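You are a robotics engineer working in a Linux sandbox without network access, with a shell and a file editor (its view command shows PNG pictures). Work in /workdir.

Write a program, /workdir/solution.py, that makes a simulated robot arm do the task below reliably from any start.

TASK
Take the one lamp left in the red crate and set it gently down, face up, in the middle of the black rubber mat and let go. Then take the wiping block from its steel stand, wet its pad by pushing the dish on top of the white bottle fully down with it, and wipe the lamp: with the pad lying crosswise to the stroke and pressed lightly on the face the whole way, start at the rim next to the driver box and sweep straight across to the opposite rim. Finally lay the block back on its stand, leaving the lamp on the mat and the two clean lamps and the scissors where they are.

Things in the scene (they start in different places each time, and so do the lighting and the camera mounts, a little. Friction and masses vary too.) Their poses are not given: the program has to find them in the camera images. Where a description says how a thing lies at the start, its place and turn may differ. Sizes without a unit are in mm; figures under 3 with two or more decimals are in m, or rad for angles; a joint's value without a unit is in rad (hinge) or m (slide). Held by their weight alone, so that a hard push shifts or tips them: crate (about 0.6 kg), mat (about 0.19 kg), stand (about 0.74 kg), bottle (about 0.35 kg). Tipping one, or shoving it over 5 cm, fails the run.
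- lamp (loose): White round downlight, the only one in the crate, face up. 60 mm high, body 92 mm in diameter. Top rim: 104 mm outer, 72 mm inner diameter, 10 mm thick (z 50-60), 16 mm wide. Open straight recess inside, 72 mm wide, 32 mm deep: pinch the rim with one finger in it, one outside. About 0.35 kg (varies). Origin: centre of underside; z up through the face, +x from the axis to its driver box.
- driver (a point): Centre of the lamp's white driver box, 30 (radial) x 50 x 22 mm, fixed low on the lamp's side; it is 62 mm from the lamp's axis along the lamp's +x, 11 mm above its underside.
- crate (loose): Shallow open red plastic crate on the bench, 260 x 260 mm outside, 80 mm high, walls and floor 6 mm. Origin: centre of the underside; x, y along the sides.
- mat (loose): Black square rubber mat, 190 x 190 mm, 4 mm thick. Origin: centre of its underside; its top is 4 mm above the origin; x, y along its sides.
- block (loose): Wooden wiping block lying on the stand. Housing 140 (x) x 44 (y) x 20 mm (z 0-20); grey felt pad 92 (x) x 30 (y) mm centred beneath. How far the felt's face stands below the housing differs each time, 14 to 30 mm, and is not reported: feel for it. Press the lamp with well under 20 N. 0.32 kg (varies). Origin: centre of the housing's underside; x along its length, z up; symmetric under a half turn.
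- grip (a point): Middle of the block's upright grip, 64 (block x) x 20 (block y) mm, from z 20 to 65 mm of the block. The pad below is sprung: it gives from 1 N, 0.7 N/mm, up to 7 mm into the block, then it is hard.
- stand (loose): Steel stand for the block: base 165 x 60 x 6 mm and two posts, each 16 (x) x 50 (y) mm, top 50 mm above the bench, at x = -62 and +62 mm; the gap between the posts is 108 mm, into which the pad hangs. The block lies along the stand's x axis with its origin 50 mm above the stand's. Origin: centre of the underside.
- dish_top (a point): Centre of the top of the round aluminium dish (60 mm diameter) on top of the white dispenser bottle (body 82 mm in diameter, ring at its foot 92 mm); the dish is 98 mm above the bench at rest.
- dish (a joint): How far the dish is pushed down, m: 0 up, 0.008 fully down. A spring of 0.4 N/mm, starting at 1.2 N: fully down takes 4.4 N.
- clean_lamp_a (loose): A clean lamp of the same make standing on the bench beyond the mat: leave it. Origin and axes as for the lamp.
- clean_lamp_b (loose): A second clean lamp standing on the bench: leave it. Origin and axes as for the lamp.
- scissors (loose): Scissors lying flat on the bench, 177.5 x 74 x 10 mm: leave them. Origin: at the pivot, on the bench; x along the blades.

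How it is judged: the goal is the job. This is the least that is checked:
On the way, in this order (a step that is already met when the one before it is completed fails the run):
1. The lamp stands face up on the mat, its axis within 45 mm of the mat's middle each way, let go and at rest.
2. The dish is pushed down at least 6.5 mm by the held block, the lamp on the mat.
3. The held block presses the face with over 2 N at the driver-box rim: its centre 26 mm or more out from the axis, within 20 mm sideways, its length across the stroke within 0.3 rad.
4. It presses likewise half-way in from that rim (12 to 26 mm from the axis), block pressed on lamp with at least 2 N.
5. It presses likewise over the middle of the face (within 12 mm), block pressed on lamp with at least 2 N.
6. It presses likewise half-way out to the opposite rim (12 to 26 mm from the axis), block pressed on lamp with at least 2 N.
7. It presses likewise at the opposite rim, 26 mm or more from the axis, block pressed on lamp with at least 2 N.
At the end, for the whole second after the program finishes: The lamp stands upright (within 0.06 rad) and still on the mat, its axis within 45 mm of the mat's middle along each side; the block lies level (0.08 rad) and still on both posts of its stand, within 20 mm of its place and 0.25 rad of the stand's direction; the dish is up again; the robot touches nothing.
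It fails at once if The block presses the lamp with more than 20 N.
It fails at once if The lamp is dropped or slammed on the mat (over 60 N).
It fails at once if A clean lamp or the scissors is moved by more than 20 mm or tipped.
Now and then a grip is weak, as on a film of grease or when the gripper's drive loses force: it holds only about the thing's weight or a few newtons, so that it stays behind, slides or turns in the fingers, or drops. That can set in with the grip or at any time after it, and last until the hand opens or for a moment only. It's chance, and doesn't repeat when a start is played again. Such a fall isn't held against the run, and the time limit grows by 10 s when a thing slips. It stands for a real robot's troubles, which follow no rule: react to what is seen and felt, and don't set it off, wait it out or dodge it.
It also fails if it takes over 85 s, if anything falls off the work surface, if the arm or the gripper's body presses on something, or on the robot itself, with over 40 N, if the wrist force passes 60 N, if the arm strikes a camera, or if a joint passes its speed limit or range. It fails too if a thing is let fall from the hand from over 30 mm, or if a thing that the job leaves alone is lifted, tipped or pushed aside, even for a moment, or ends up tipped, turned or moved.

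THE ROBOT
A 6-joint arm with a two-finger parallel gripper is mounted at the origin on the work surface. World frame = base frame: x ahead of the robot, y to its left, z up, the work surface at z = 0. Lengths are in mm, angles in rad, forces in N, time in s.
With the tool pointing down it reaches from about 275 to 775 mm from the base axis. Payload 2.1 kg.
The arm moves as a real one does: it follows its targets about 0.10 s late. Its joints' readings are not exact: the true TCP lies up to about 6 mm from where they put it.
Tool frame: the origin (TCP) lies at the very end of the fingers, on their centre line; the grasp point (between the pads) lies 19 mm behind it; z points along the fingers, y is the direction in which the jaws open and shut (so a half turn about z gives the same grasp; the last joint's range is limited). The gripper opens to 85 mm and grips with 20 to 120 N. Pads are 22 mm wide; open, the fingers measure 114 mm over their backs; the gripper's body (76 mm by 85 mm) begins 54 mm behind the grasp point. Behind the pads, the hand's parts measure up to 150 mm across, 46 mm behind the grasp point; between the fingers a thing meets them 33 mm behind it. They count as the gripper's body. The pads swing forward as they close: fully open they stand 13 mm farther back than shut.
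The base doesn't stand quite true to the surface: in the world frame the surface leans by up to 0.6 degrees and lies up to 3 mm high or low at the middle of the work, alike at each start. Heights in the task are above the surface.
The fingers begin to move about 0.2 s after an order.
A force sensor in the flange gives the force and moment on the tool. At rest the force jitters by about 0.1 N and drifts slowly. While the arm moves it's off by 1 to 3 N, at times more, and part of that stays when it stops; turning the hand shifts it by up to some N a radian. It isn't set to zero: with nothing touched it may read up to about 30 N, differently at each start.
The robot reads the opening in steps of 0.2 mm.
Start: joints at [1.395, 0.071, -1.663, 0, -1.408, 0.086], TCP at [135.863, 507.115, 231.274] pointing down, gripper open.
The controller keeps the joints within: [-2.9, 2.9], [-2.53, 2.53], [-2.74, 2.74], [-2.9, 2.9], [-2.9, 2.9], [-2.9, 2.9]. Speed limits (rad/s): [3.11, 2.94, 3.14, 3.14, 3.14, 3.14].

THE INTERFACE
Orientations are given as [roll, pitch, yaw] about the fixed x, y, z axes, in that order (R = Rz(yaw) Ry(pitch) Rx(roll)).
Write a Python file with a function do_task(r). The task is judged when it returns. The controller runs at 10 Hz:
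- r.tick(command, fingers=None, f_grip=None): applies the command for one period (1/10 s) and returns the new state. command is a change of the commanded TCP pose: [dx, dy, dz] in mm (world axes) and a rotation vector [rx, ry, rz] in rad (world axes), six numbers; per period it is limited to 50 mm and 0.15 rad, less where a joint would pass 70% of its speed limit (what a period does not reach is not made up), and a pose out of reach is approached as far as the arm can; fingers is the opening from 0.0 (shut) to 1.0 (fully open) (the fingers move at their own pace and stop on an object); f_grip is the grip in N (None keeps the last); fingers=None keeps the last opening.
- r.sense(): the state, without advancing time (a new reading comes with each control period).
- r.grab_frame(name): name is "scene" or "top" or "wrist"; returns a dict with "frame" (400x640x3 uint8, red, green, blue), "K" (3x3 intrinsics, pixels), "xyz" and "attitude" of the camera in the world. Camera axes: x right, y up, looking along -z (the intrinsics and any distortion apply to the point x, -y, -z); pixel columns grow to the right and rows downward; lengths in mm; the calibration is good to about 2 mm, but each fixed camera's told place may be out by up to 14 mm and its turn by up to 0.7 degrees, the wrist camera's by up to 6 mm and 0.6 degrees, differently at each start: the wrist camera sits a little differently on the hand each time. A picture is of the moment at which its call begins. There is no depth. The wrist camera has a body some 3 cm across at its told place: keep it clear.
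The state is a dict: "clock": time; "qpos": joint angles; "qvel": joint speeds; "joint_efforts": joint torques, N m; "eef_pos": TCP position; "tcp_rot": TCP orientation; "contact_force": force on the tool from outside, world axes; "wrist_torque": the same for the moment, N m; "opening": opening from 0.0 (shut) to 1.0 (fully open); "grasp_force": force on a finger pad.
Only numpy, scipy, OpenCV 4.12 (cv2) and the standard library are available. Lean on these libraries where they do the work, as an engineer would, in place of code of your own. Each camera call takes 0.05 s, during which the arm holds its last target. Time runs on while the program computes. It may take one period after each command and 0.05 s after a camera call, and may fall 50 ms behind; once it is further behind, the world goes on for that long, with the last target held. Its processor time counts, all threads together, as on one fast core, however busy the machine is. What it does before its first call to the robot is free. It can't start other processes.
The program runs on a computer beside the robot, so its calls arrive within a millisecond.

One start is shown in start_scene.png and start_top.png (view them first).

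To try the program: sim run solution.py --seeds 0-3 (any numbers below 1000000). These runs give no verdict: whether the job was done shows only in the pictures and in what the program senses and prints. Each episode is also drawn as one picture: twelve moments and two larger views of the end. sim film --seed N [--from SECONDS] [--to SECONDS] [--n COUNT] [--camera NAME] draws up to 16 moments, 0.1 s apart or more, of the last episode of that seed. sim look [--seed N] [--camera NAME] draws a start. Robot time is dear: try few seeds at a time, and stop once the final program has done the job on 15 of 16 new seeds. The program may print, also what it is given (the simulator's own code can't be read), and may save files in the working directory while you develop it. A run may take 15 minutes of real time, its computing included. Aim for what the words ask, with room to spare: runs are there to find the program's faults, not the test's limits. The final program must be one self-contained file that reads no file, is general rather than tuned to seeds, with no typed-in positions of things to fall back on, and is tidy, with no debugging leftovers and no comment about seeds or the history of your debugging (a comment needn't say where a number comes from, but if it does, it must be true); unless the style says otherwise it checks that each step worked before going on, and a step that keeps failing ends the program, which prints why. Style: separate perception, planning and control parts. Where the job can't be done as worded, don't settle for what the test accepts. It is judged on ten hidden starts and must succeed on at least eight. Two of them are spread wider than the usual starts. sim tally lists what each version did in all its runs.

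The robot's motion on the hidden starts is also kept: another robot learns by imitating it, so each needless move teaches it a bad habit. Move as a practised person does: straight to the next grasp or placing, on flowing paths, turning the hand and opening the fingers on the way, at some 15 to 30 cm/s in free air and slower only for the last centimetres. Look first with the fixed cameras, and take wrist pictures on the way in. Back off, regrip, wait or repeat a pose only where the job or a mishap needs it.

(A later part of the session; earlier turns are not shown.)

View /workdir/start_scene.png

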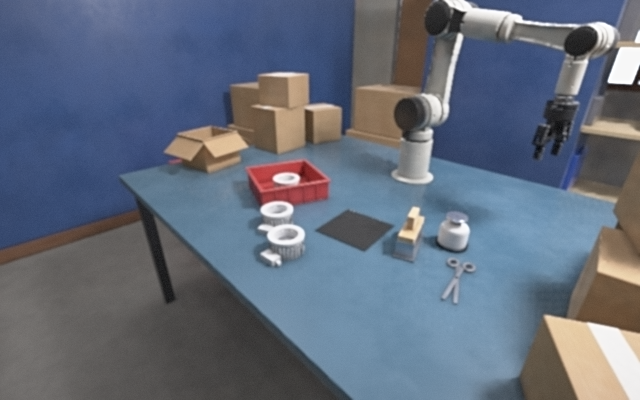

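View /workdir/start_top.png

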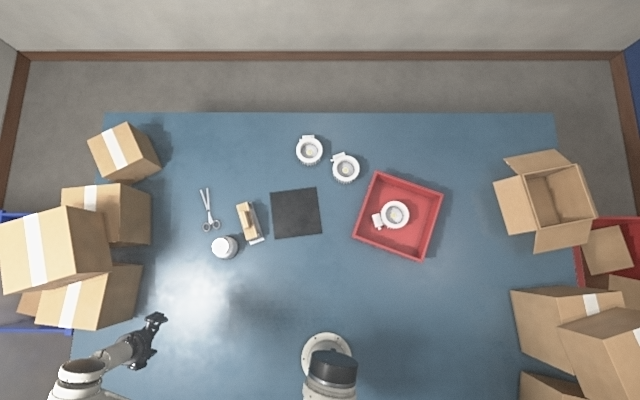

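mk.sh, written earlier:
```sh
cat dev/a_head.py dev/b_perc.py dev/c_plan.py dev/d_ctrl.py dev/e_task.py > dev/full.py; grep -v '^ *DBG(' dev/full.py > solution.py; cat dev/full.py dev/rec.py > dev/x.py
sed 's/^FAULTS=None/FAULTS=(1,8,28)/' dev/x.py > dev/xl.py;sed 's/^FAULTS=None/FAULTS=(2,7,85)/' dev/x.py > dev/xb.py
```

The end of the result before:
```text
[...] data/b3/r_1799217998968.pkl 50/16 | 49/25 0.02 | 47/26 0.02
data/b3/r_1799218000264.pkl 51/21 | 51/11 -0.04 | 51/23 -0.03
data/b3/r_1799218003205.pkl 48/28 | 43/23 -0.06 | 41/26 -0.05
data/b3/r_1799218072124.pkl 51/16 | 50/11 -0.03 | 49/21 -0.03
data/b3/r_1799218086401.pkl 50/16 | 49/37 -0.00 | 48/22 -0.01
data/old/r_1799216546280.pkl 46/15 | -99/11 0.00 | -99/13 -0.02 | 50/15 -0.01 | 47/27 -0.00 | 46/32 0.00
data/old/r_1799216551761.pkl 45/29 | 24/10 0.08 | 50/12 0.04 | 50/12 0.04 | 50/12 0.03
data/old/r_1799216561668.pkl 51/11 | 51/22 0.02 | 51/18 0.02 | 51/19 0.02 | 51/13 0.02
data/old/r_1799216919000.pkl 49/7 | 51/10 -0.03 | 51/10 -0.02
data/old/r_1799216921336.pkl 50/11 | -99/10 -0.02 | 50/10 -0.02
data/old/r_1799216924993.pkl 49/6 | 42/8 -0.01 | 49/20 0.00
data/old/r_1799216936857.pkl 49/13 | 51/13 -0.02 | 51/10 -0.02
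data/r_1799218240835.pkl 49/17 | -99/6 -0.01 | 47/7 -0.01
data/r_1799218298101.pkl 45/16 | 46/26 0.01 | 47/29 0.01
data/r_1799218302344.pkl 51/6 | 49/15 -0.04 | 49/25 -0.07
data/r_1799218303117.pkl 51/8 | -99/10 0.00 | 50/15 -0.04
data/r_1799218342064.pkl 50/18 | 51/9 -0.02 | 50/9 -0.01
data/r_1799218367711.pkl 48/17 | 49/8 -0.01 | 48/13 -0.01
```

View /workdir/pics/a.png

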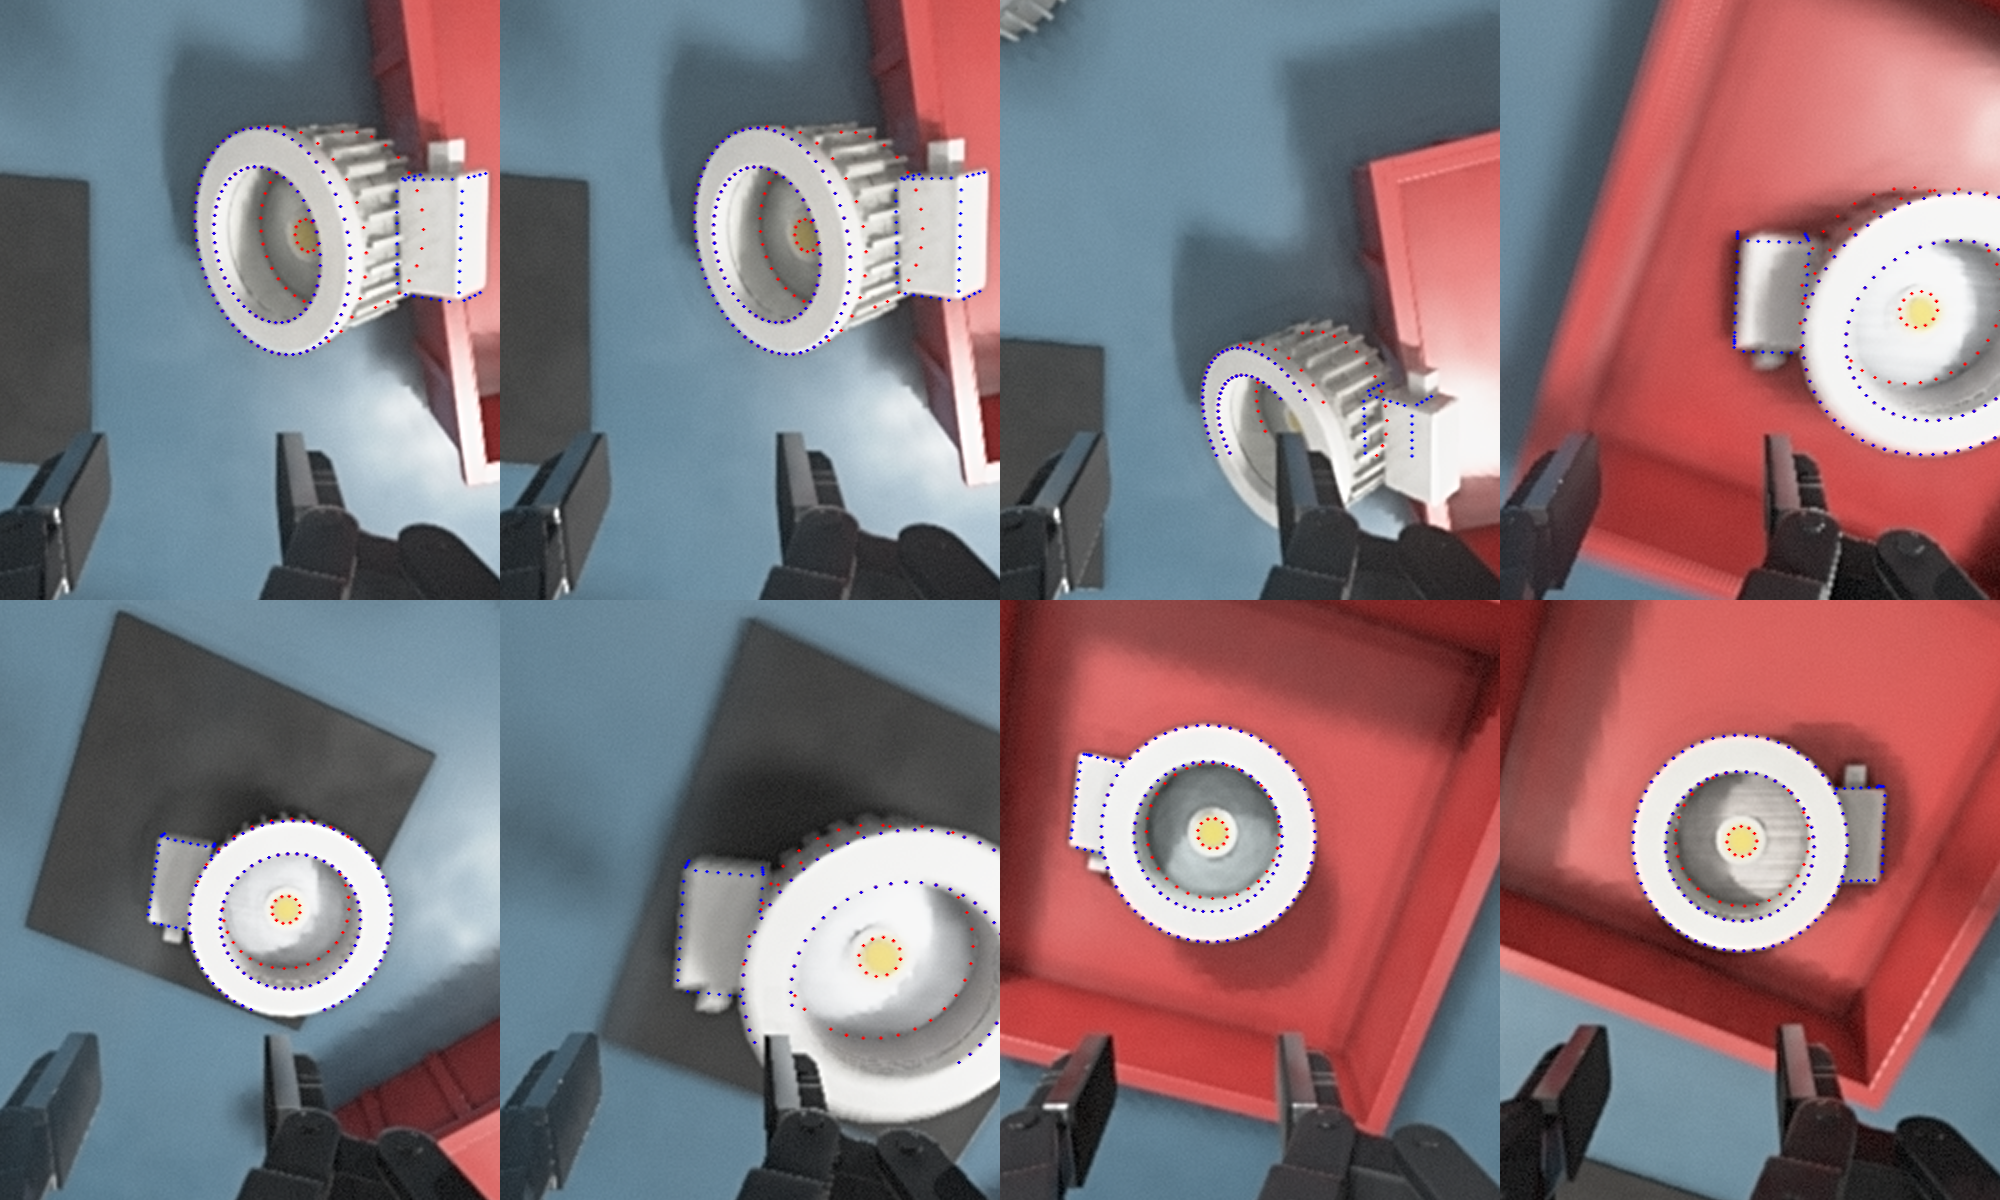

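```bash
cd /workdir; cat > dev/e5.py <<'E'
from ed import Ed
e=Ed('b_perc.py')
e.r("thing.handled and self.lamp_is_placed():\n            pose = turn","thing.handled and not self.block.handled:\n            pose = turn")
e.r("        if thing is self.lamp and thing.handled and not self.block.handled:","        if thing is self.lamp and not self.block.handled and self.lamp_is_placed():")
e.between("def find_fallen_lamp","def wood_blob",'''def find_fallen_lamp(view, near, clean_lamps):
    """Pose of the lamp, upright or leaning any way, about `near`; None if its face isn't seen."""
    coarse, reach = view.halved(), 60
    field = padded_field(coarse.image, reach, 1.0)

    def fitted(pose):
        pose = fit_pose(view, RIM, pose, (20, 20, 20, 0.25, 0.25, 1e-4), (8, 5, 3, 3))[0]
        pose, support = fit_pose(view, LEANING_LAMP, pose, ANY_WAY, (3, 2))
        clean = any(np.linalg.norm((pose - other.pose)[:2, 3]) < 60 for other in clean_lamps)
        return pose, 0.0 if clean else support

    def matched(lean, height):
        pose = make_pose((*near[:2], height))
        pose[:3, :3] = Rotation.from_rotvec(lean).as_matrix()
        pose = pose @ make_pose((0, 0, -LAMP_HEIGHT / 2))
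        if pose[:3, 2] @ (view.eye - pose[:3, 3]) < 100:
            return pose, 0.0
        return match_outline(coarse, RIM, pose, field, reach)

    def best(fits):
        return max(fits, key=lambda fit: fit[1])

    for lamp in clean_lamps:
        rim = np.int32(coarse.project(transform(lamp.pose, RIM.points)) + reach).clip(-999, 999)
        for part in field:
            cv2.fillConvexPoly(part, cv2.convexHull(rim), 0.0)
    pose, support = fitted(matched(np.zeros(3), 38)[0])
    if support < 0.8:
        leans = [tilt * heading(2 * np.pi * k / count) for tilt, count in
                 ((0, 1), (0.4, 6), (0.7, 10), (0.95, 12), (1.2, 12), (1.45, 12)) for k in range(count)]
        guesses = sorted((matched(*option) for option in product(leans, (38, 62, 90))),
                         key=lambda guess: -guess[1])
        pose, support = best([(pose, support)] + [fitted(guess) for guess, _ in guesses[:10]])
    if support < 0.8:
        face = pose @ make_pose((0, 0, LAMP_HEIGHT))
        nudged = [make_pose(nearer * (view.eye - face[:3, 3])) @ face
                  @ pose_from_angles((0, 0, 0), 0.2 * heading(k * np.pi / 3))
                  @ make_pose((0, 0, -LAMP_HEIGHT)) for k, nearer in product(range(6), (-0.03, 0.03))]
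        pose, support = best([(pose, support)] + [fitted(start) for start in nudged])
    DBG("lamp fit", support)
    return turn_to_driver(view, pose) if support > 0.58 else None


''')
E
PYTHONPATH=dev python3 dev/e5.py; sed -i 's/(2,7,45)/(2,8,17)/' dev/mk.sh; sh dev/mk.sh; mkdir data/b4; mv data/r_* data/b4; sed -i 's/g.choice(\[4,5\]))/g.choice([5]))/' dev/xb.py; sim run dev/xb.py --seeds 24-29 | grep -v "track \[\|look mat\|look lamp"
```

```text
seed 24: ran (28.8 s)
  peaks (forces smoothed over 0.04 s; joint_speed as a share of its limit): {'wrist_N': 25.57, 'joint_speed': 0.3}
  printed:
      8.7 s  the lamp is on the mat
         9.7 look block [676.8 188.   57. ] [2.3 5.7 0. ] 0.91 0.84
         10.2 look block [680.5 185.8  57. ] [ 3.6 -2.3  0. ] 0.75 0.77
         12.4 INJECT (2, 16, 5, 5.0)
     12.8 s  block: the grip gave way
         16.1 look block [680.8 187.1  64.1] [-0.3  0.9  0. ] 0.98 0.79
         16.2 look block [680.7 187.1  64.1] [-0.1  0.   0. ] 0.96 0.79
     19.9 s  the dish is pushed home: it and the pad gave 18 mm; the pad stands out 31 mm
         22.6 squeeze 0.17
     24.4 s  the lamp is wiped with 3.6 to 4.3 N
         27.4 look block [681.2 185.9  64.5] [ 0.2 -0.4  0. ] 0.96 0.75
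     27.4 s  the block is back on its stand
    /workdir/data/r_1799218711469.pkl
seed 25: ran (30.9 s)
  peaks (forces smoothed over 0.04 s; joint_speed as a share of its limit): {'wrist_N': 12.47, 'joint_speed': 0.41}
  printed:
      8.3 s  the lamp is on the mat
         9.5 look block [466.6 214.3  57.2] [4.2 5.2 0. ] 0.94 0.61
         11.5 INJECT (2, 14, 5, 5.0)
     11.8 s  block: the grip gave way
         17.4 look block [468.3 211.8  55.6] [ 1.3 -2.8  7.2] 1.00 0.89
         17.5 look block [468.1 211.8  55.6] [-0.3  0.   0. ] 1.00 0.75
         17.9 look block [468.7 211.9  55.6] [0.7 0.1 0. ] 0.91 0.76
     21.4 s  the dish is pushed home: it and the pad gave 14 mm; the pad stands out 24 mm
         24.1 squeeze 1.29
     25.9 s  the lamp is wiped with 3.8 to 4.3 N
         29.6 look block [466.7 214.6  55.8] [-0.2  0.2  0. ] 0.90 0.80
     29.6 s  the block is back on its stand
    /workdir/data/r_1799218721987.pkl
seed 26: ran (36.28 s, 0.13 s of it while the program computed)
  peaks (forces smoothed over 0.04 s; joint_speed as a share of its limit): {'wrist_N': 29.33, 'joint_speed': 0.32}
  printed:
      7.9 s  the lamp is on the mat
         8.8 look block [421.4 364.5  59.5] [-0.5  2.4  0. ] 0.63 0.75
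         9.4 look block [418.6 366.7  59.5] [-2.8  2.2  0. ] 0.89 0.72
         11.4 INJECT (2, 14, 5, 3.0)
     11.7 s  block: the grip gave way
     12.4 s  block: it left the fingers
         14.3 found [551.6 329.5 110.2] 1.29 0.94
         14.3 look block [551.5 329.8 110.5] [-0.1  0.3  0.4] 0.98 0.94
         14.6 look block [551.6 329.8 110.7] [0.1 0.  0.1] 0.97 0.94
         14.8 look block [553.  330.2 110.7] [1.4 0.4 0. ] 0.98 0.80
     17.6 s  block: the dish wasn't felt to go down
         22.5 look block [416.7 366.2  55.6] [-2.2 -0.9  0. ] 1.00 0.81
         22.6 look block [416.9 366.3  55.6] [0.2 0.1 0. ] 1.00 0.79
     26.6 s  the dish is pushed home: it and the pad gave 15 mm; the pad stands out 15 mm
         29.3 squeeze 2.52
     31.1 s  the lamp is wiped with 3.7 to 4.2 N
         34.9 look block [419.1 366.9  56.2] [ 0.3 -0.1  0. ] 0.87 0.79
     34.9 s  the block is back on its stand
    /workdir/data/r_1799218747019.pkl
seed 27: ran (20.56 s, 0.46 s of it while the program computed)
  peaks (forces smoothed over 0.04 s; joint_speed as a share of its limit): {'wrist_N': 11.74, 'joint_speed': 0.31}
  printed:
      8.2 s  the lamp is on the mat
         8.9 look block [609.6 331.4  55.4] [-2.  -0.5  0. ] 0.92 0.80
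         9.3 look block [611.  330.2  54.9] [ 1.4 -1.2 -0.5] 0.94 0.92
         11.0 INJECT (2, 11, 5, 5.0)
     11.3 s  block: the grip gave way
     11.9 s  block: it left the fingers
    Stopped: the block can't be found lying so that it can be taken up
    /workdir/data/r_1799218690130.pkl
seed 28: ran (29.02 s, 0.17 s of it while the program computed)
  peaks (forces smoothed over 0.04 s; joint_speed as a share of its limit): {'wrist_N': 11.89, 'joint_speed': 0.3}
  printed:
      8.2 s  the lamp is on the mat
         9.7 look block [595.1 332.5  55.7] [ 6.6 -2.   0. ] 0.89 0.75
         9.8 look block [594.2 332.7  55.7] [-0.9  0.2  0. ] 0.97 0.74
         11.8 INJECT (2, 14, 5, 3.0)
     12.1 s  block: the grip gave way
     12.8 s  block: it left the fingers
         14.7 found [423.7 340.2  28.1] 3.50 1.00
         14.7 look block [423.  340.3  27.3] [-0.6  0.1 -0.9] 0.96 1.00
         14.9 look block [423.  340.3  27.2] [-0.  0. -0.] 0.98 1.00
         15.5 look block [422.  340.8  27.2] [-1.   0.4  0. ] 0.95 0.82
     19.3 s  the dish is pushed home: it and the pad gave 18 mm; the pad stands out 24 mm
         22.2 squeeze -0.03
     24.0 s  the lamp is wiped with 3.5 to 4.6 N
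         27.7 look block [594.  332.7  57.7] [-0.7 -0.2  0. ] 0.93 0.74
     27.7 s  the block is back on its stand
    /workdir/data/r_1799218769660.pkl
seed 29: ran (29.31 s, 0.06 s of it while the program computed)
  peaks (forces smoothed over 0.04 s; joint_speed as a share of its limit): {'wrist_N': 11.97, 'joint_speed': 0.34}
  printed:
      8.3 s  the lamp is on the mat
         9.2 look block [545.2 210.7  58.9] [4.5 5.4 0. ] 0.73 0.78
         9.5 look block [544.7 210.3  55.4] [-0.6 -0.4 -3.5] 0.77 0.95
         11.6 INJECT (2, 15, 5, 3.0)
     11.9 s  block: the grip gave way
         16.0 look block [543.8 209.7  57.3] [-1.1 -0.8  0. ] 0.89 0.83
         16.1 look block [543.8 209.6  57.3] [-0. -0.  0.] 0.89 0.83
         16.4 look block [543.7 209.4  57.3] [-0.1 -0.3  0. ] 0.84 0.83
     19.7 s  the dish is pushed home: it and the pad gave 13 mm; the pad stands out 28 mm
         23.0 squeeze 3.18
     24.8 s  the lamp is wiped with 3.8 to 4.5 N
         28.0 look block [545.2 210.2  58. ] [-0.1 -0.1  0. ] 0.83 0.80
     28.0 s  the block is back on its stand
    /workdir/data/r_1799218806737.pkl
seed 24 drawn, picture: /workdir/pics/film_44_24.png
seed 25 drawn, picture: /workdir/pics/film_44_25.png
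seed 26 drawn, picture: /workdir/pics/film_44_26.png
seed 27 drawn, picture: /workdir/pics/film_44_27.png
seed 28 drawn, picture: /workdir/pics/film_44_28.png
seed 29 drawn, picture: /workdir/pics/film_44_29.png
6 run
```

```bash
cd /workdir; python3 dev/ws.py data/r_1799218690130.pkl 11.5 25; python3 dev/ws.py data/r_1799218747019.pkl 12 23 pics/c.png; python3 dev/plot.py data/r_1799218747019.pkl data/r_1799218711469.pkl data/r_1799218721987.pkl
```

View /workdir/pics/b.png

View /workdir/pics/c.png

View /workdir/pics/a.png

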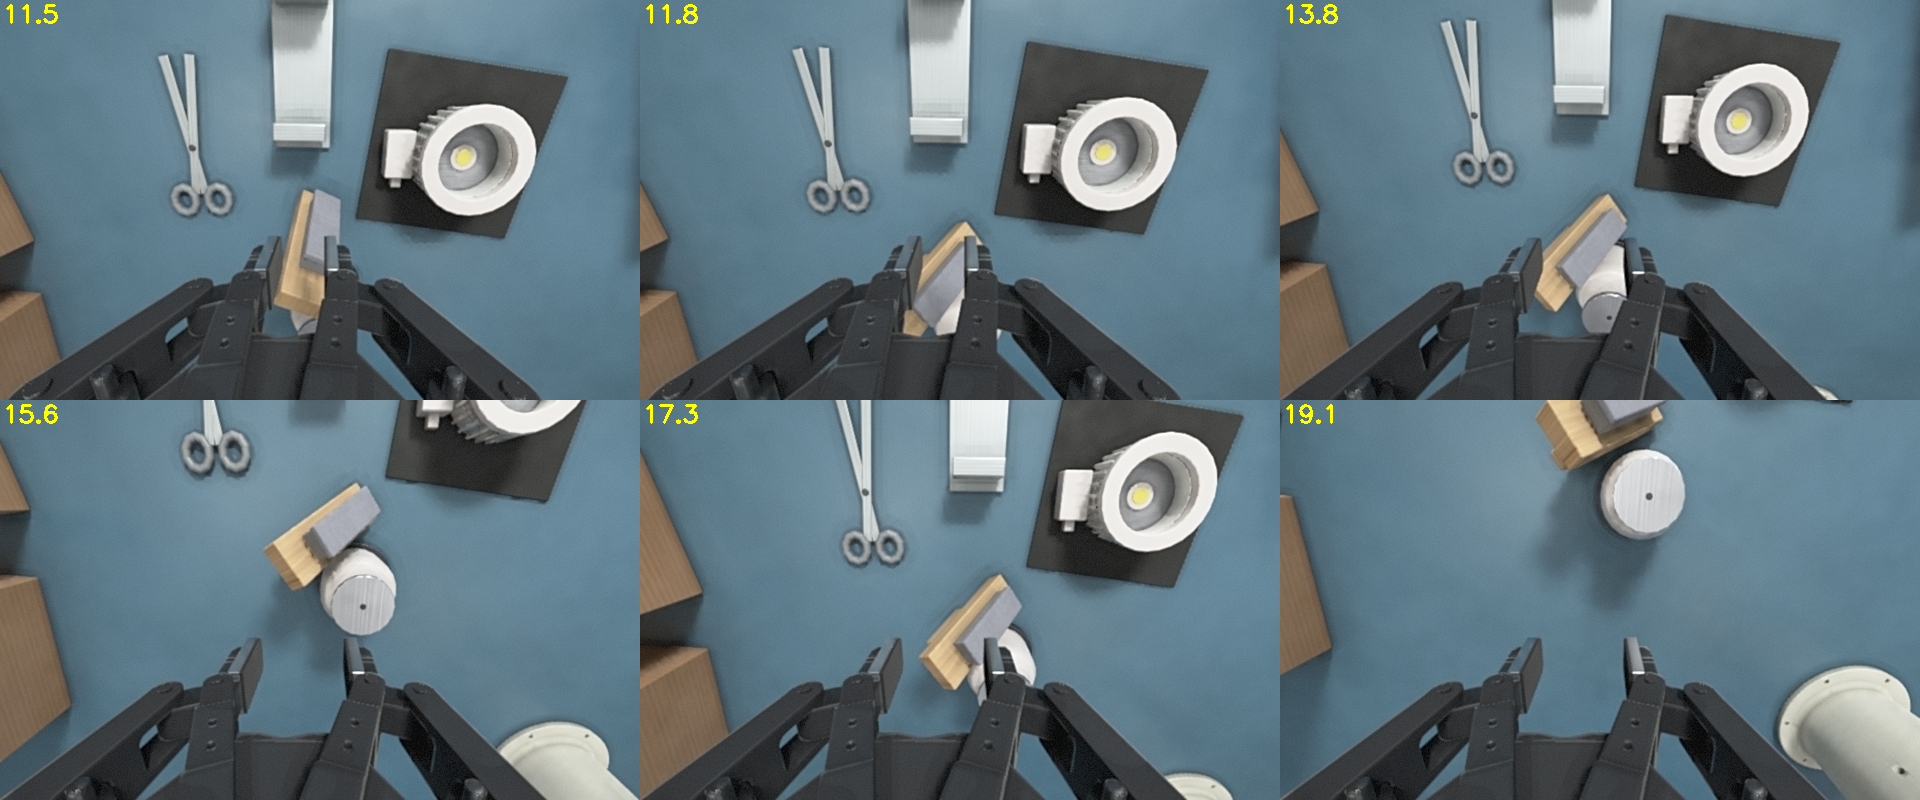

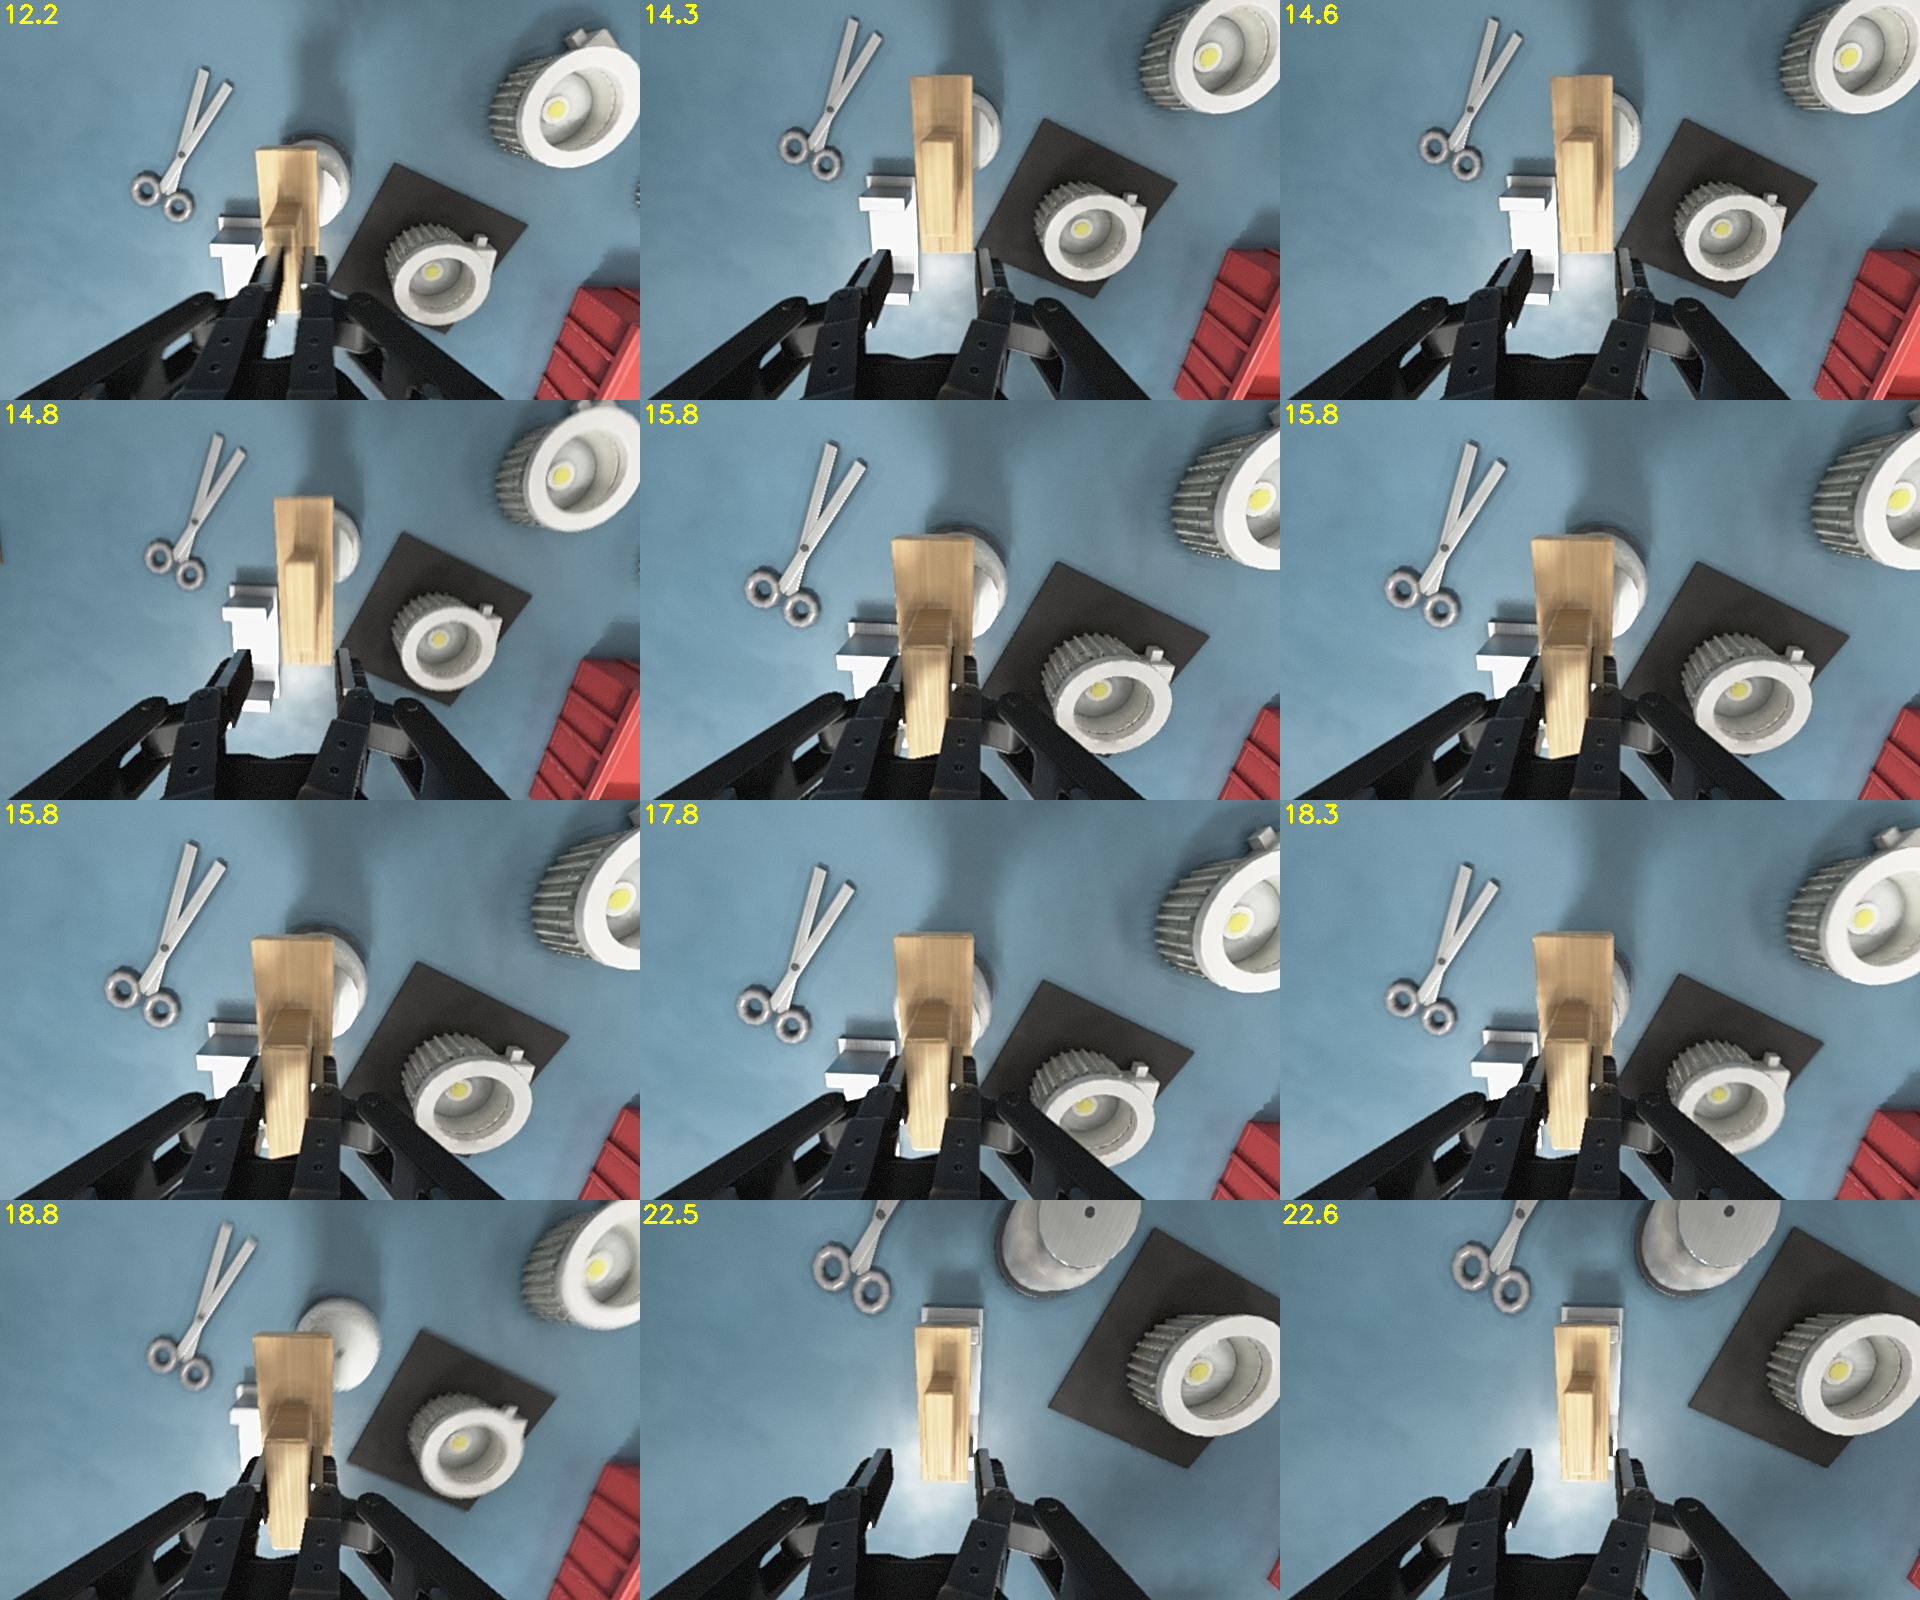

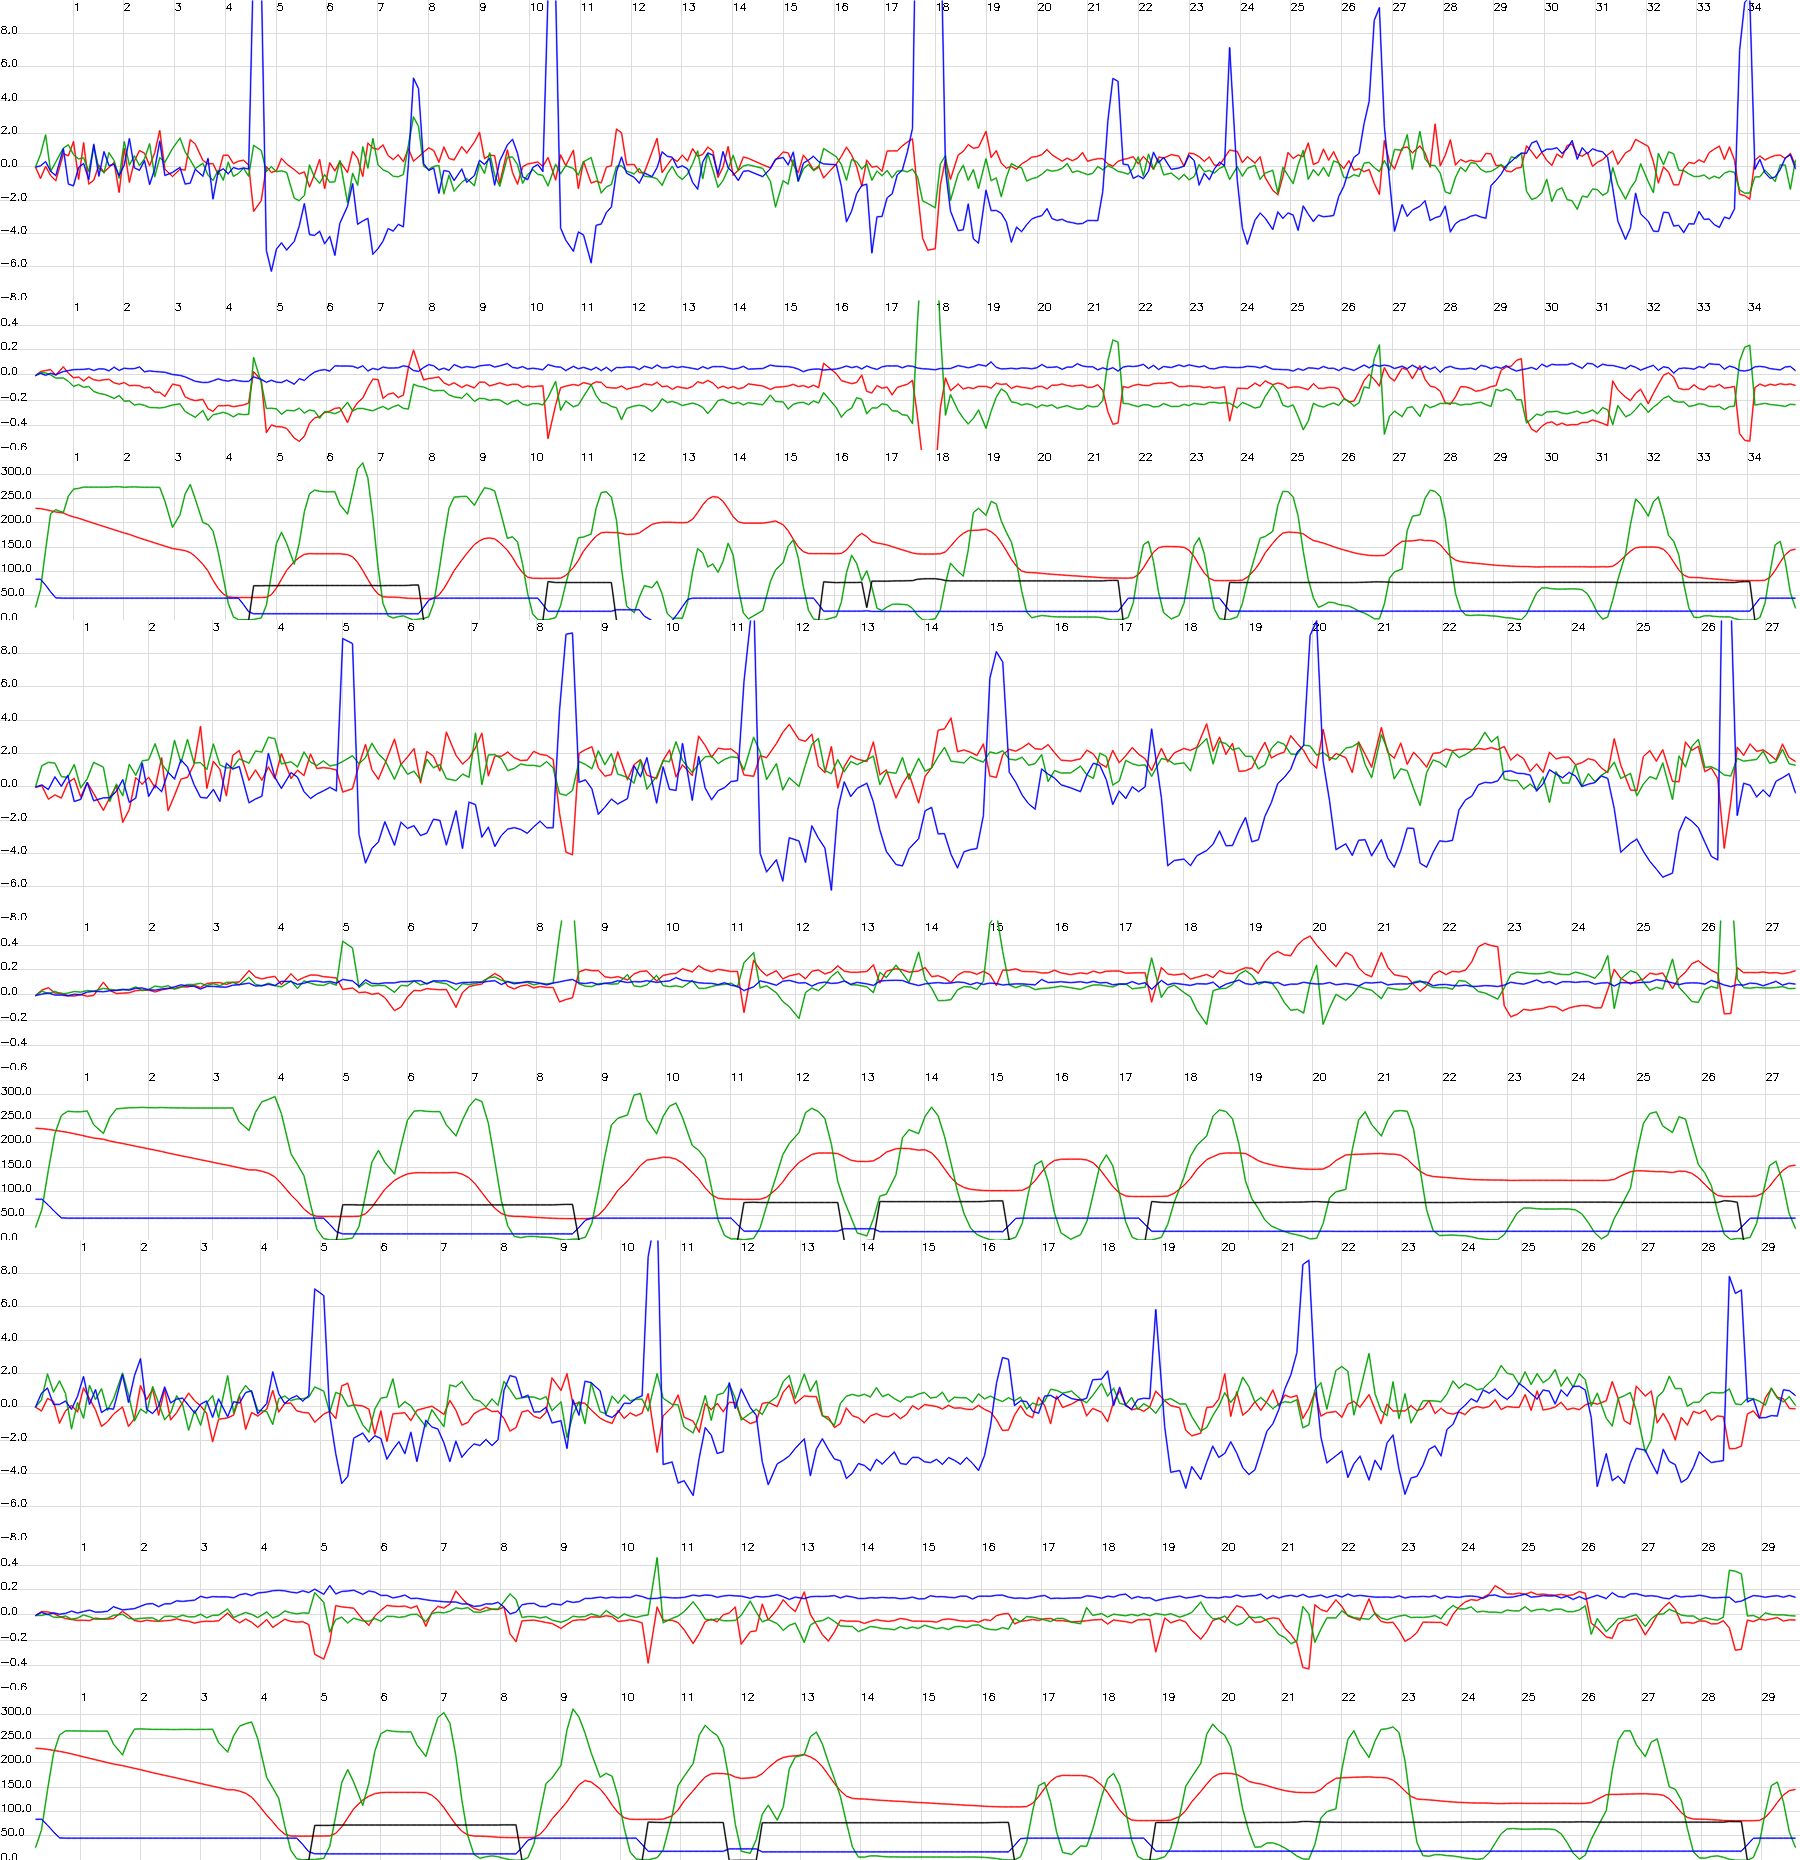

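```bash
cd /workdir; cat > dev/e6.py <<'E'
from ed import Ed
e=Ed('b_perc.py')
e.between("def hand_solids","def open_pad",'''def hand_solids(gap):
    """The palm, the fingers and their linkage in the tool frame, a little oversize."""
    solids = [Box((-41, -48, -130), (41, 48, -70))]
    for side in (1, -1):
        solids += [Box((-14, side * (gap / 2 - 2), -60), (14, side * (gap / 2 + 16), 2)),
                   Box((-24, side * min(gap / 2 - 7, 15), -130), (22, side * 78, -42))]
    return solids


''')
e.r('''        if thing is self.block and upright and thing.share_in(view) < 0.85:
''','''        if thing is self.block and upright and not view.sees(BLOCK, pose, BLOCK_ENDS).all():
''')
e.r("MAT = Shape","BLOCK_ENDS = np.array([(-70.0, 0.0, 20.0), (70.0, 0.0, 20.0)])\nMAT = Shape")
e.r("BLOCK_ENDS).all()","BLOCK_ENDS).all()")
e.r('''        if thing is self.block and upright and not view.sees(BLOCK, pose, BLOCK_ENDS).all():
''','''        if thing is self.block and upright and not view.sees(Shape.NONE, pose, BLOCK_ENDS).all():
'''.replace("Shape.NONE","HOUSING"))
e=Ed('d_ctrl.py')
e.r('''        """The force that has been read lately: the zero for what is felt next."""
        return np.median(self.forces[-15:], axis=0)
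''','''        """The force read lately in free air with the present load: the zero for what is felt."""
        return np.median(self.free_forces[-15:] or [self.state["contact_force"]], axis=0)
''')
e.r('''        self.forces = [self.state["contact_force"]]\n''','''        self.free_forces = []\n''')
e.r('''        self.forces.append(self.state["contact_force"])\n''','')
e.between("        if self.time > self.left_contact and","            self.strokes = []",'''        if self.time < self.left_contact:
            return
        self.free_forces.append(self.state["contact_force"])
        if np.linalg.norm(self.free_forces[-1] - self.usual_force()) > BUMP_FORCE:
''')
e.r("        self.left_contact = self.time + 4 * PERIOD\n","        self.free_forces, self.left_contact = [], self.time + 3.5 * PERIOD\n")
e.r("self.held_gap, before = None, self.gap","self.held_gap, self.free_forces, before = None, [], self.gap")
e.r('''            felt.append(self.lift - zero)
''','''            felt.append(self.lift - zero)
        self.left_contact = self.time + 3.5 * PERIOD
''')
e.r("self.time + 4 * PERIOD","self.time + 3.5 * PERIOD")
e.r('''        self.play([Stroke((np.mean(levels) - self.target[2]) * UP, 0.0, 2 * PERIOD)])
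        self.finish()
''','''        self.play([Stroke((np.mean(levels) - self.target[2]) * UP, 0.0, 2 * PERIOD)])
        while self.strokes:
            self.step()
''')
e=Ed('c_plan.py')
e.r("= 35.0, 26.0","= 35.0, 27.0")
e=Ed('e_task.py')
e.r("self.pad + 7), turn)","self.pad + 8), turn)")
e.r("[2, 3] - 7 - arm.height","[2, 3] - 8 - arm.height")
e.r('''                self.held.pose, self.held = levelled(arm.tool @ np.linalg.inv(self.grip)), None
''','''                thing.pose, self.held = levelled(arm.tool @ np.linalg.inv(self.grip)), None
                thing.pose[2, 3] = min(thing.pose[2, 3], scene.bench + STAND_TOP)
''')
E
PYTHONPATH=dev python3 dev/e6.py; cat > dev/stage.py <<'E'

MODE='block'
def _stage(self):
    a=self.arm;g=np.random.default_rng();th=obstacles(self.scene,self.held)
    C=[np.array([x,y,0.]) for x in range(330,560,20) for y in range(-100,330,20)]
    c=max(C,key=lambda c:min(110,min(np.linalg.norm((c-f)[:2])-r for f,r,h in th))+g.random()*20)
    yaw=yaw_of(a.tool@np.linalg.inv(self.grip))+g.uniform(-.4,.4)
    if MODE=='block': p=pose_from_angles(c+[0,0,48],(g.choice([-1,1])*.85,0,yaw))
    else: p=pose_from_angles(c+[0,0,62],(0,-1.0,yaw))
    a.wary=False;self.fly(p@self.grip,90,40);a.finish();a.step();self.held.pose=levelled(p);a.release(70);self.held=None
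    for i in range(5):a.step()
    raise Mishap('STAGED')
_done=[]
def _wrap(name):
    f=getattr(Job,name)
    def h(self,*x,**k):
        if not _done: _done.append(1);_stage(self)
        return f(self,*x,**k)
    setattr(Job,name,h)
_wrap('wet_pad' if MODE=='block' else 'set_lamp_down')
E
cat >> dev/mk.sh <<'E'
cat dev/full.py dev/stage.py dev/rec.py > dev/sb.py; sed "s/^MODE='block'/MODE='lamp'/" dev/sb.py > dev/sl.py
E
sh dev/mk.sh; mkdir data/b5; mv data/r_* data/b5; sim run dev/sb.py --seeds 30-32 | grep -v "look mat\|look lamp"; sim run dev/sl.py --seeds 33-34 | grep -v "look mat\|look block\| [0-9.]* track"
```

```text
seed 30: ran (34.09 s, 0.24 s of it while the program computed)
  peaks (forces smoothed over 0.04 s; joint_speed as a share of its limit): {'wrist_N': 11.38, 'joint_speed': 0.41}
  printed:
         5.8 edge track [ 3.6 -0.7  3.3] 3.45 0.85
         7.0 edge track [ 4.  -1.5  3.7] 4.20 0.80
      9.2 s  the lamp is on the mat
         10.3 look block [547.  298.2  56.6] [ 3.4  6.8 -4.2] 0.64 1.00
         10.8 look block [548.1 297.8  56.6] [ 1.1 -0.4  0. ] 0.97 0.80
     16.0 s  block: STAGED
         18.4 found [330.3 -97.6  16.6] 1.46 1.00
         18.4 look block [330.2 -97.2  17.8] [-0.1  0.4  1.2] 0.99 1.00
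         18.7 look block [330.7 -97.2  18. ] [0.6 0.  0.2] 0.99 1.00
         19.0 look block [331.7 -96.7  18. ] [0.9 0.5 0. ] 0.95 0.83
         20.4 track [0. 0. 0.] 0.99
         21.7 track [ 0.2 -0.5  0. ] 0.96
     24.0 s  the dish is pushed home: it and the pad gave 14 mm; the pad stands out 10 mm
         24.4 track [ 0.2 -0.5  0. ] 0.92
         25.7 track [ 0.2 -2.5  1.7] 0.90
         27.0 squeeze -5.93
     28.8 s  the lamp is wiped with 3.3 to 4.6 N
         29.1 track [-0.2 -1.5  1.7] 0.87
         29.7 track [ 0.2 -2.5  1.7] 0.88
         32.7 look block [547.  297.8  56.8] [-1.4 -0.2  0. ] 0.87 0.75
     32.7 s  the block is back on its stand
    /workdir/data/r_1799219015839.pkl
seed 31: stopped at 30.11 s: the force at the wrist passed 60 N (30.11 s, 0.38 s of it while the program computed)
  peaks (forces smoothed over 0.04 s; joint_speed as a share of its limit): {'wrist_N': 67.38, 'joint_speed': 0.68}
  printed:
         5.4 edge track [-0.6  0.1 -0.3] 0.94 0.75
         6.3 edge track [0.1 2.4 0.1] 2.19 0.78
      8.2 s  the lamp is on the mat
         9.7 look block [424.3 340.3  56.6] [3.  1.2 0. ] 0.89 0.71
         9.8 look block [423.2 340.4  56.6] [-1.1  0.1  0. ] 0.98 0.67
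     14.4 s  block: STAGED
         16.8 found [326.7  11.8  19.5] 85.60 1.00
         16.8 look block [327.1  10.6  21.8] [ 0.4 -1.1  2.3] 0.85 1.00
         19.1 look block [329.4  15.1  24.5] [2.3 4.5 2.7] 0.97 0.79
         21.6 edge track [-0.   0.  -0.1] 0.40 0.91
         22.7 edge track [0.1 0.2 0.2] 0.64 0.92
         27.0 found [423.6 339.8  74.2] 174.82 1.00
         27.0 look block [424.  340.   74.6] [0.5 0.2 0.3] 0.99 1.00
    /workdir/data/r_1799218997366.pkl
seed 32: stopped at 33.84 s: the arm or the gripper's body pressed on something with over 40 N (arm wrist2 on table_c0) (33.84 s, 0.22 s of it while the program computed)
  peaks (forces smoothed over 0.04 s; joint_speed as a share of its limit): {'wrist_N': 17.27, 'joint_speed': 0.68}
  printed:
         5.5 edge track [ 0.  -1.4 -0.7] 2.26 0.75
         6.6 edge track [ 0.3 -2.5 -1.5] 3.22 0.72
     10.2 s  the lamp is on the mat
         11.7 look block [408.6 389.7  57.1] [-2.   8.2  0. ] 0.74 0.65
     16.9 s  block: STAGED
         19.3 found [329.8 -66.8  17.7] 89.25 1.00
         19.3 look block [331.1 -64.7  18. ] [1.2 2.1 0.3] 0.86 1.00
         21.4 look block [332.3 -70.9  18.8] [ 1.2 -6.2  0.8] 0.62 0.43
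         23.9 edge track [-0.6  0.8  0.4] 0.58 1.00
         25.5 edge track [-0.5  0.8  0.4] 0.77 1.00
         30.5 found [409.2 382.4  71.7] 174.97 1.00
         30.5 look block [409.2 382.1  72. ] [-0.1 -0.3  0.3] 1.00 1.00
    /workdir/data/r_1799219010431.pkl
seed 30 drawn, picture: /workdir/pics/film_47_30.png
seed 31 drawn, picture: /workdir/pics/film_47_31.png
seed 32 drawn, picture: /workdir/pics/film_47_32.png
3 run
seed 33: ran (30.35 s)
  peaks (forces smoothed over 0.04 s; joint_speed as a share of its limit): {'wrist_N': 12.31, 'joint_speed': 0.61}
  printed:
         3.2 look lamp [ 540.1 -225.7   13.5] [-0.2  1.   3.7] 0.90 0.71
         3.5 look lamp [ 540.1 -224.9   11.4] [ 0.   0.8 -2.1] 0.84 0.96
      8.1 s  lamp: STAGED
     10.4 s  lamp: the arm couldn't reach the pose
         11.2 lamp fit 0.89
         11.2 found [426.4  62.4   6.5] 4.04 1.00
         11.2 look lamp [422.7  63.4   5.6] [-3.7  1.  -1. ] 0.94 1.00
         11.5 look lamp [423.2  63.4   5. ] [ 0.5  0.  -0.6] 0.93 1.00
         11.8 look lamp [423.   64.2   3. ] [-0.2  0.8 -2. ] 0.74 0.73
         13.2 edge track [-0.6 -1.4 -1.6] 2.26 0.78
         13.7 edge track [-0.6 -1.2 -1.7] 2.02 0.81
     16.2 s  the lamp is on the mat
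         16.9 look lamp [564.5 102.7  11.1] [-1.6  2.3  5.9] 0.79 0.73
     21.0 s  the dish is pushed home: it and the pad gave 15 mm; the pad stands out 22 mm
         21.6 look lamp [563.9 101.3  10.8] [-0.6 -1.3 -0.3] 0.90 0.56
         23.7 squeeze 3.71
     25.5 s  the lamp is wiped with 3.8 to 4.7 N
         25.8 look lamp [564.7 101.5   9.8] [ 0.8  0.2 -0.9] 0.73 0.42
     29.0 s  the block is back on its stand
    /workdir/data/r_1799219122533.pkl
seed 34: ran (32.1 s)
  peaks (forces smoothed over 0.04 s; joint_speed as a share of its limit): {'wrist_N': 15.72, 'joint_speed': 0.41}
  printed:
         3.5 look lamp [ 472.  -290.5   14.1] [-6.7  2.1  4.3] 1.00 0.52
      8.5 s  lamp: STAGED
         10.9 lamp fit 0.93
         10.9 found [373.1 150.4   3.2] 0.21 1.00
         10.9 look lamp [373.1 150.6   3.2] [ 0.   0.1 -0.1] 0.96 1.00
         11.2 look lamp [373.1 150.6   3.2] [-0. -0.  0.] 0.96 1.00
         12.2 look lamp [371.7 151.5   2.2] [-1.4  0.9 -1. ] 0.91 0.96
         13.7 edge track [0.5 0.8 0. ] 0.78 0.96
         14.2 edge track [0.5 0.4 0.3] 0.38 0.94
     16.3 s  the lamp is on the mat
         16.9 look lamp [597.7  27.   10.9] [ 0.  -1.4  0.2] 0.89 0.70
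     22.1 s  the dish is pushed home: it and the pad gave 17 mm; the pad stands out 29 mm
         23.0 look lamp [599.5  26.8  12.7] [ 1.8 -0.2  1.8] 0.90 0.90
         25.1 squeeze 3.26
     26.9 s  the lamp is wiped with 3.4 to 4.6 N
         27.4 look lamp [598.3  26.5  10.7] [-1.2 -0.3 -2. ] 0.93 0.63
     30.8 s  the block is back on its stand
    /workdir/data/r_1799219114806.pkl
seed 33 drawn, picture: /workdir/pics/film_49_33.png
seed 34 drawn, picture: /workdir/pics/film_49_34.png
2 run
```

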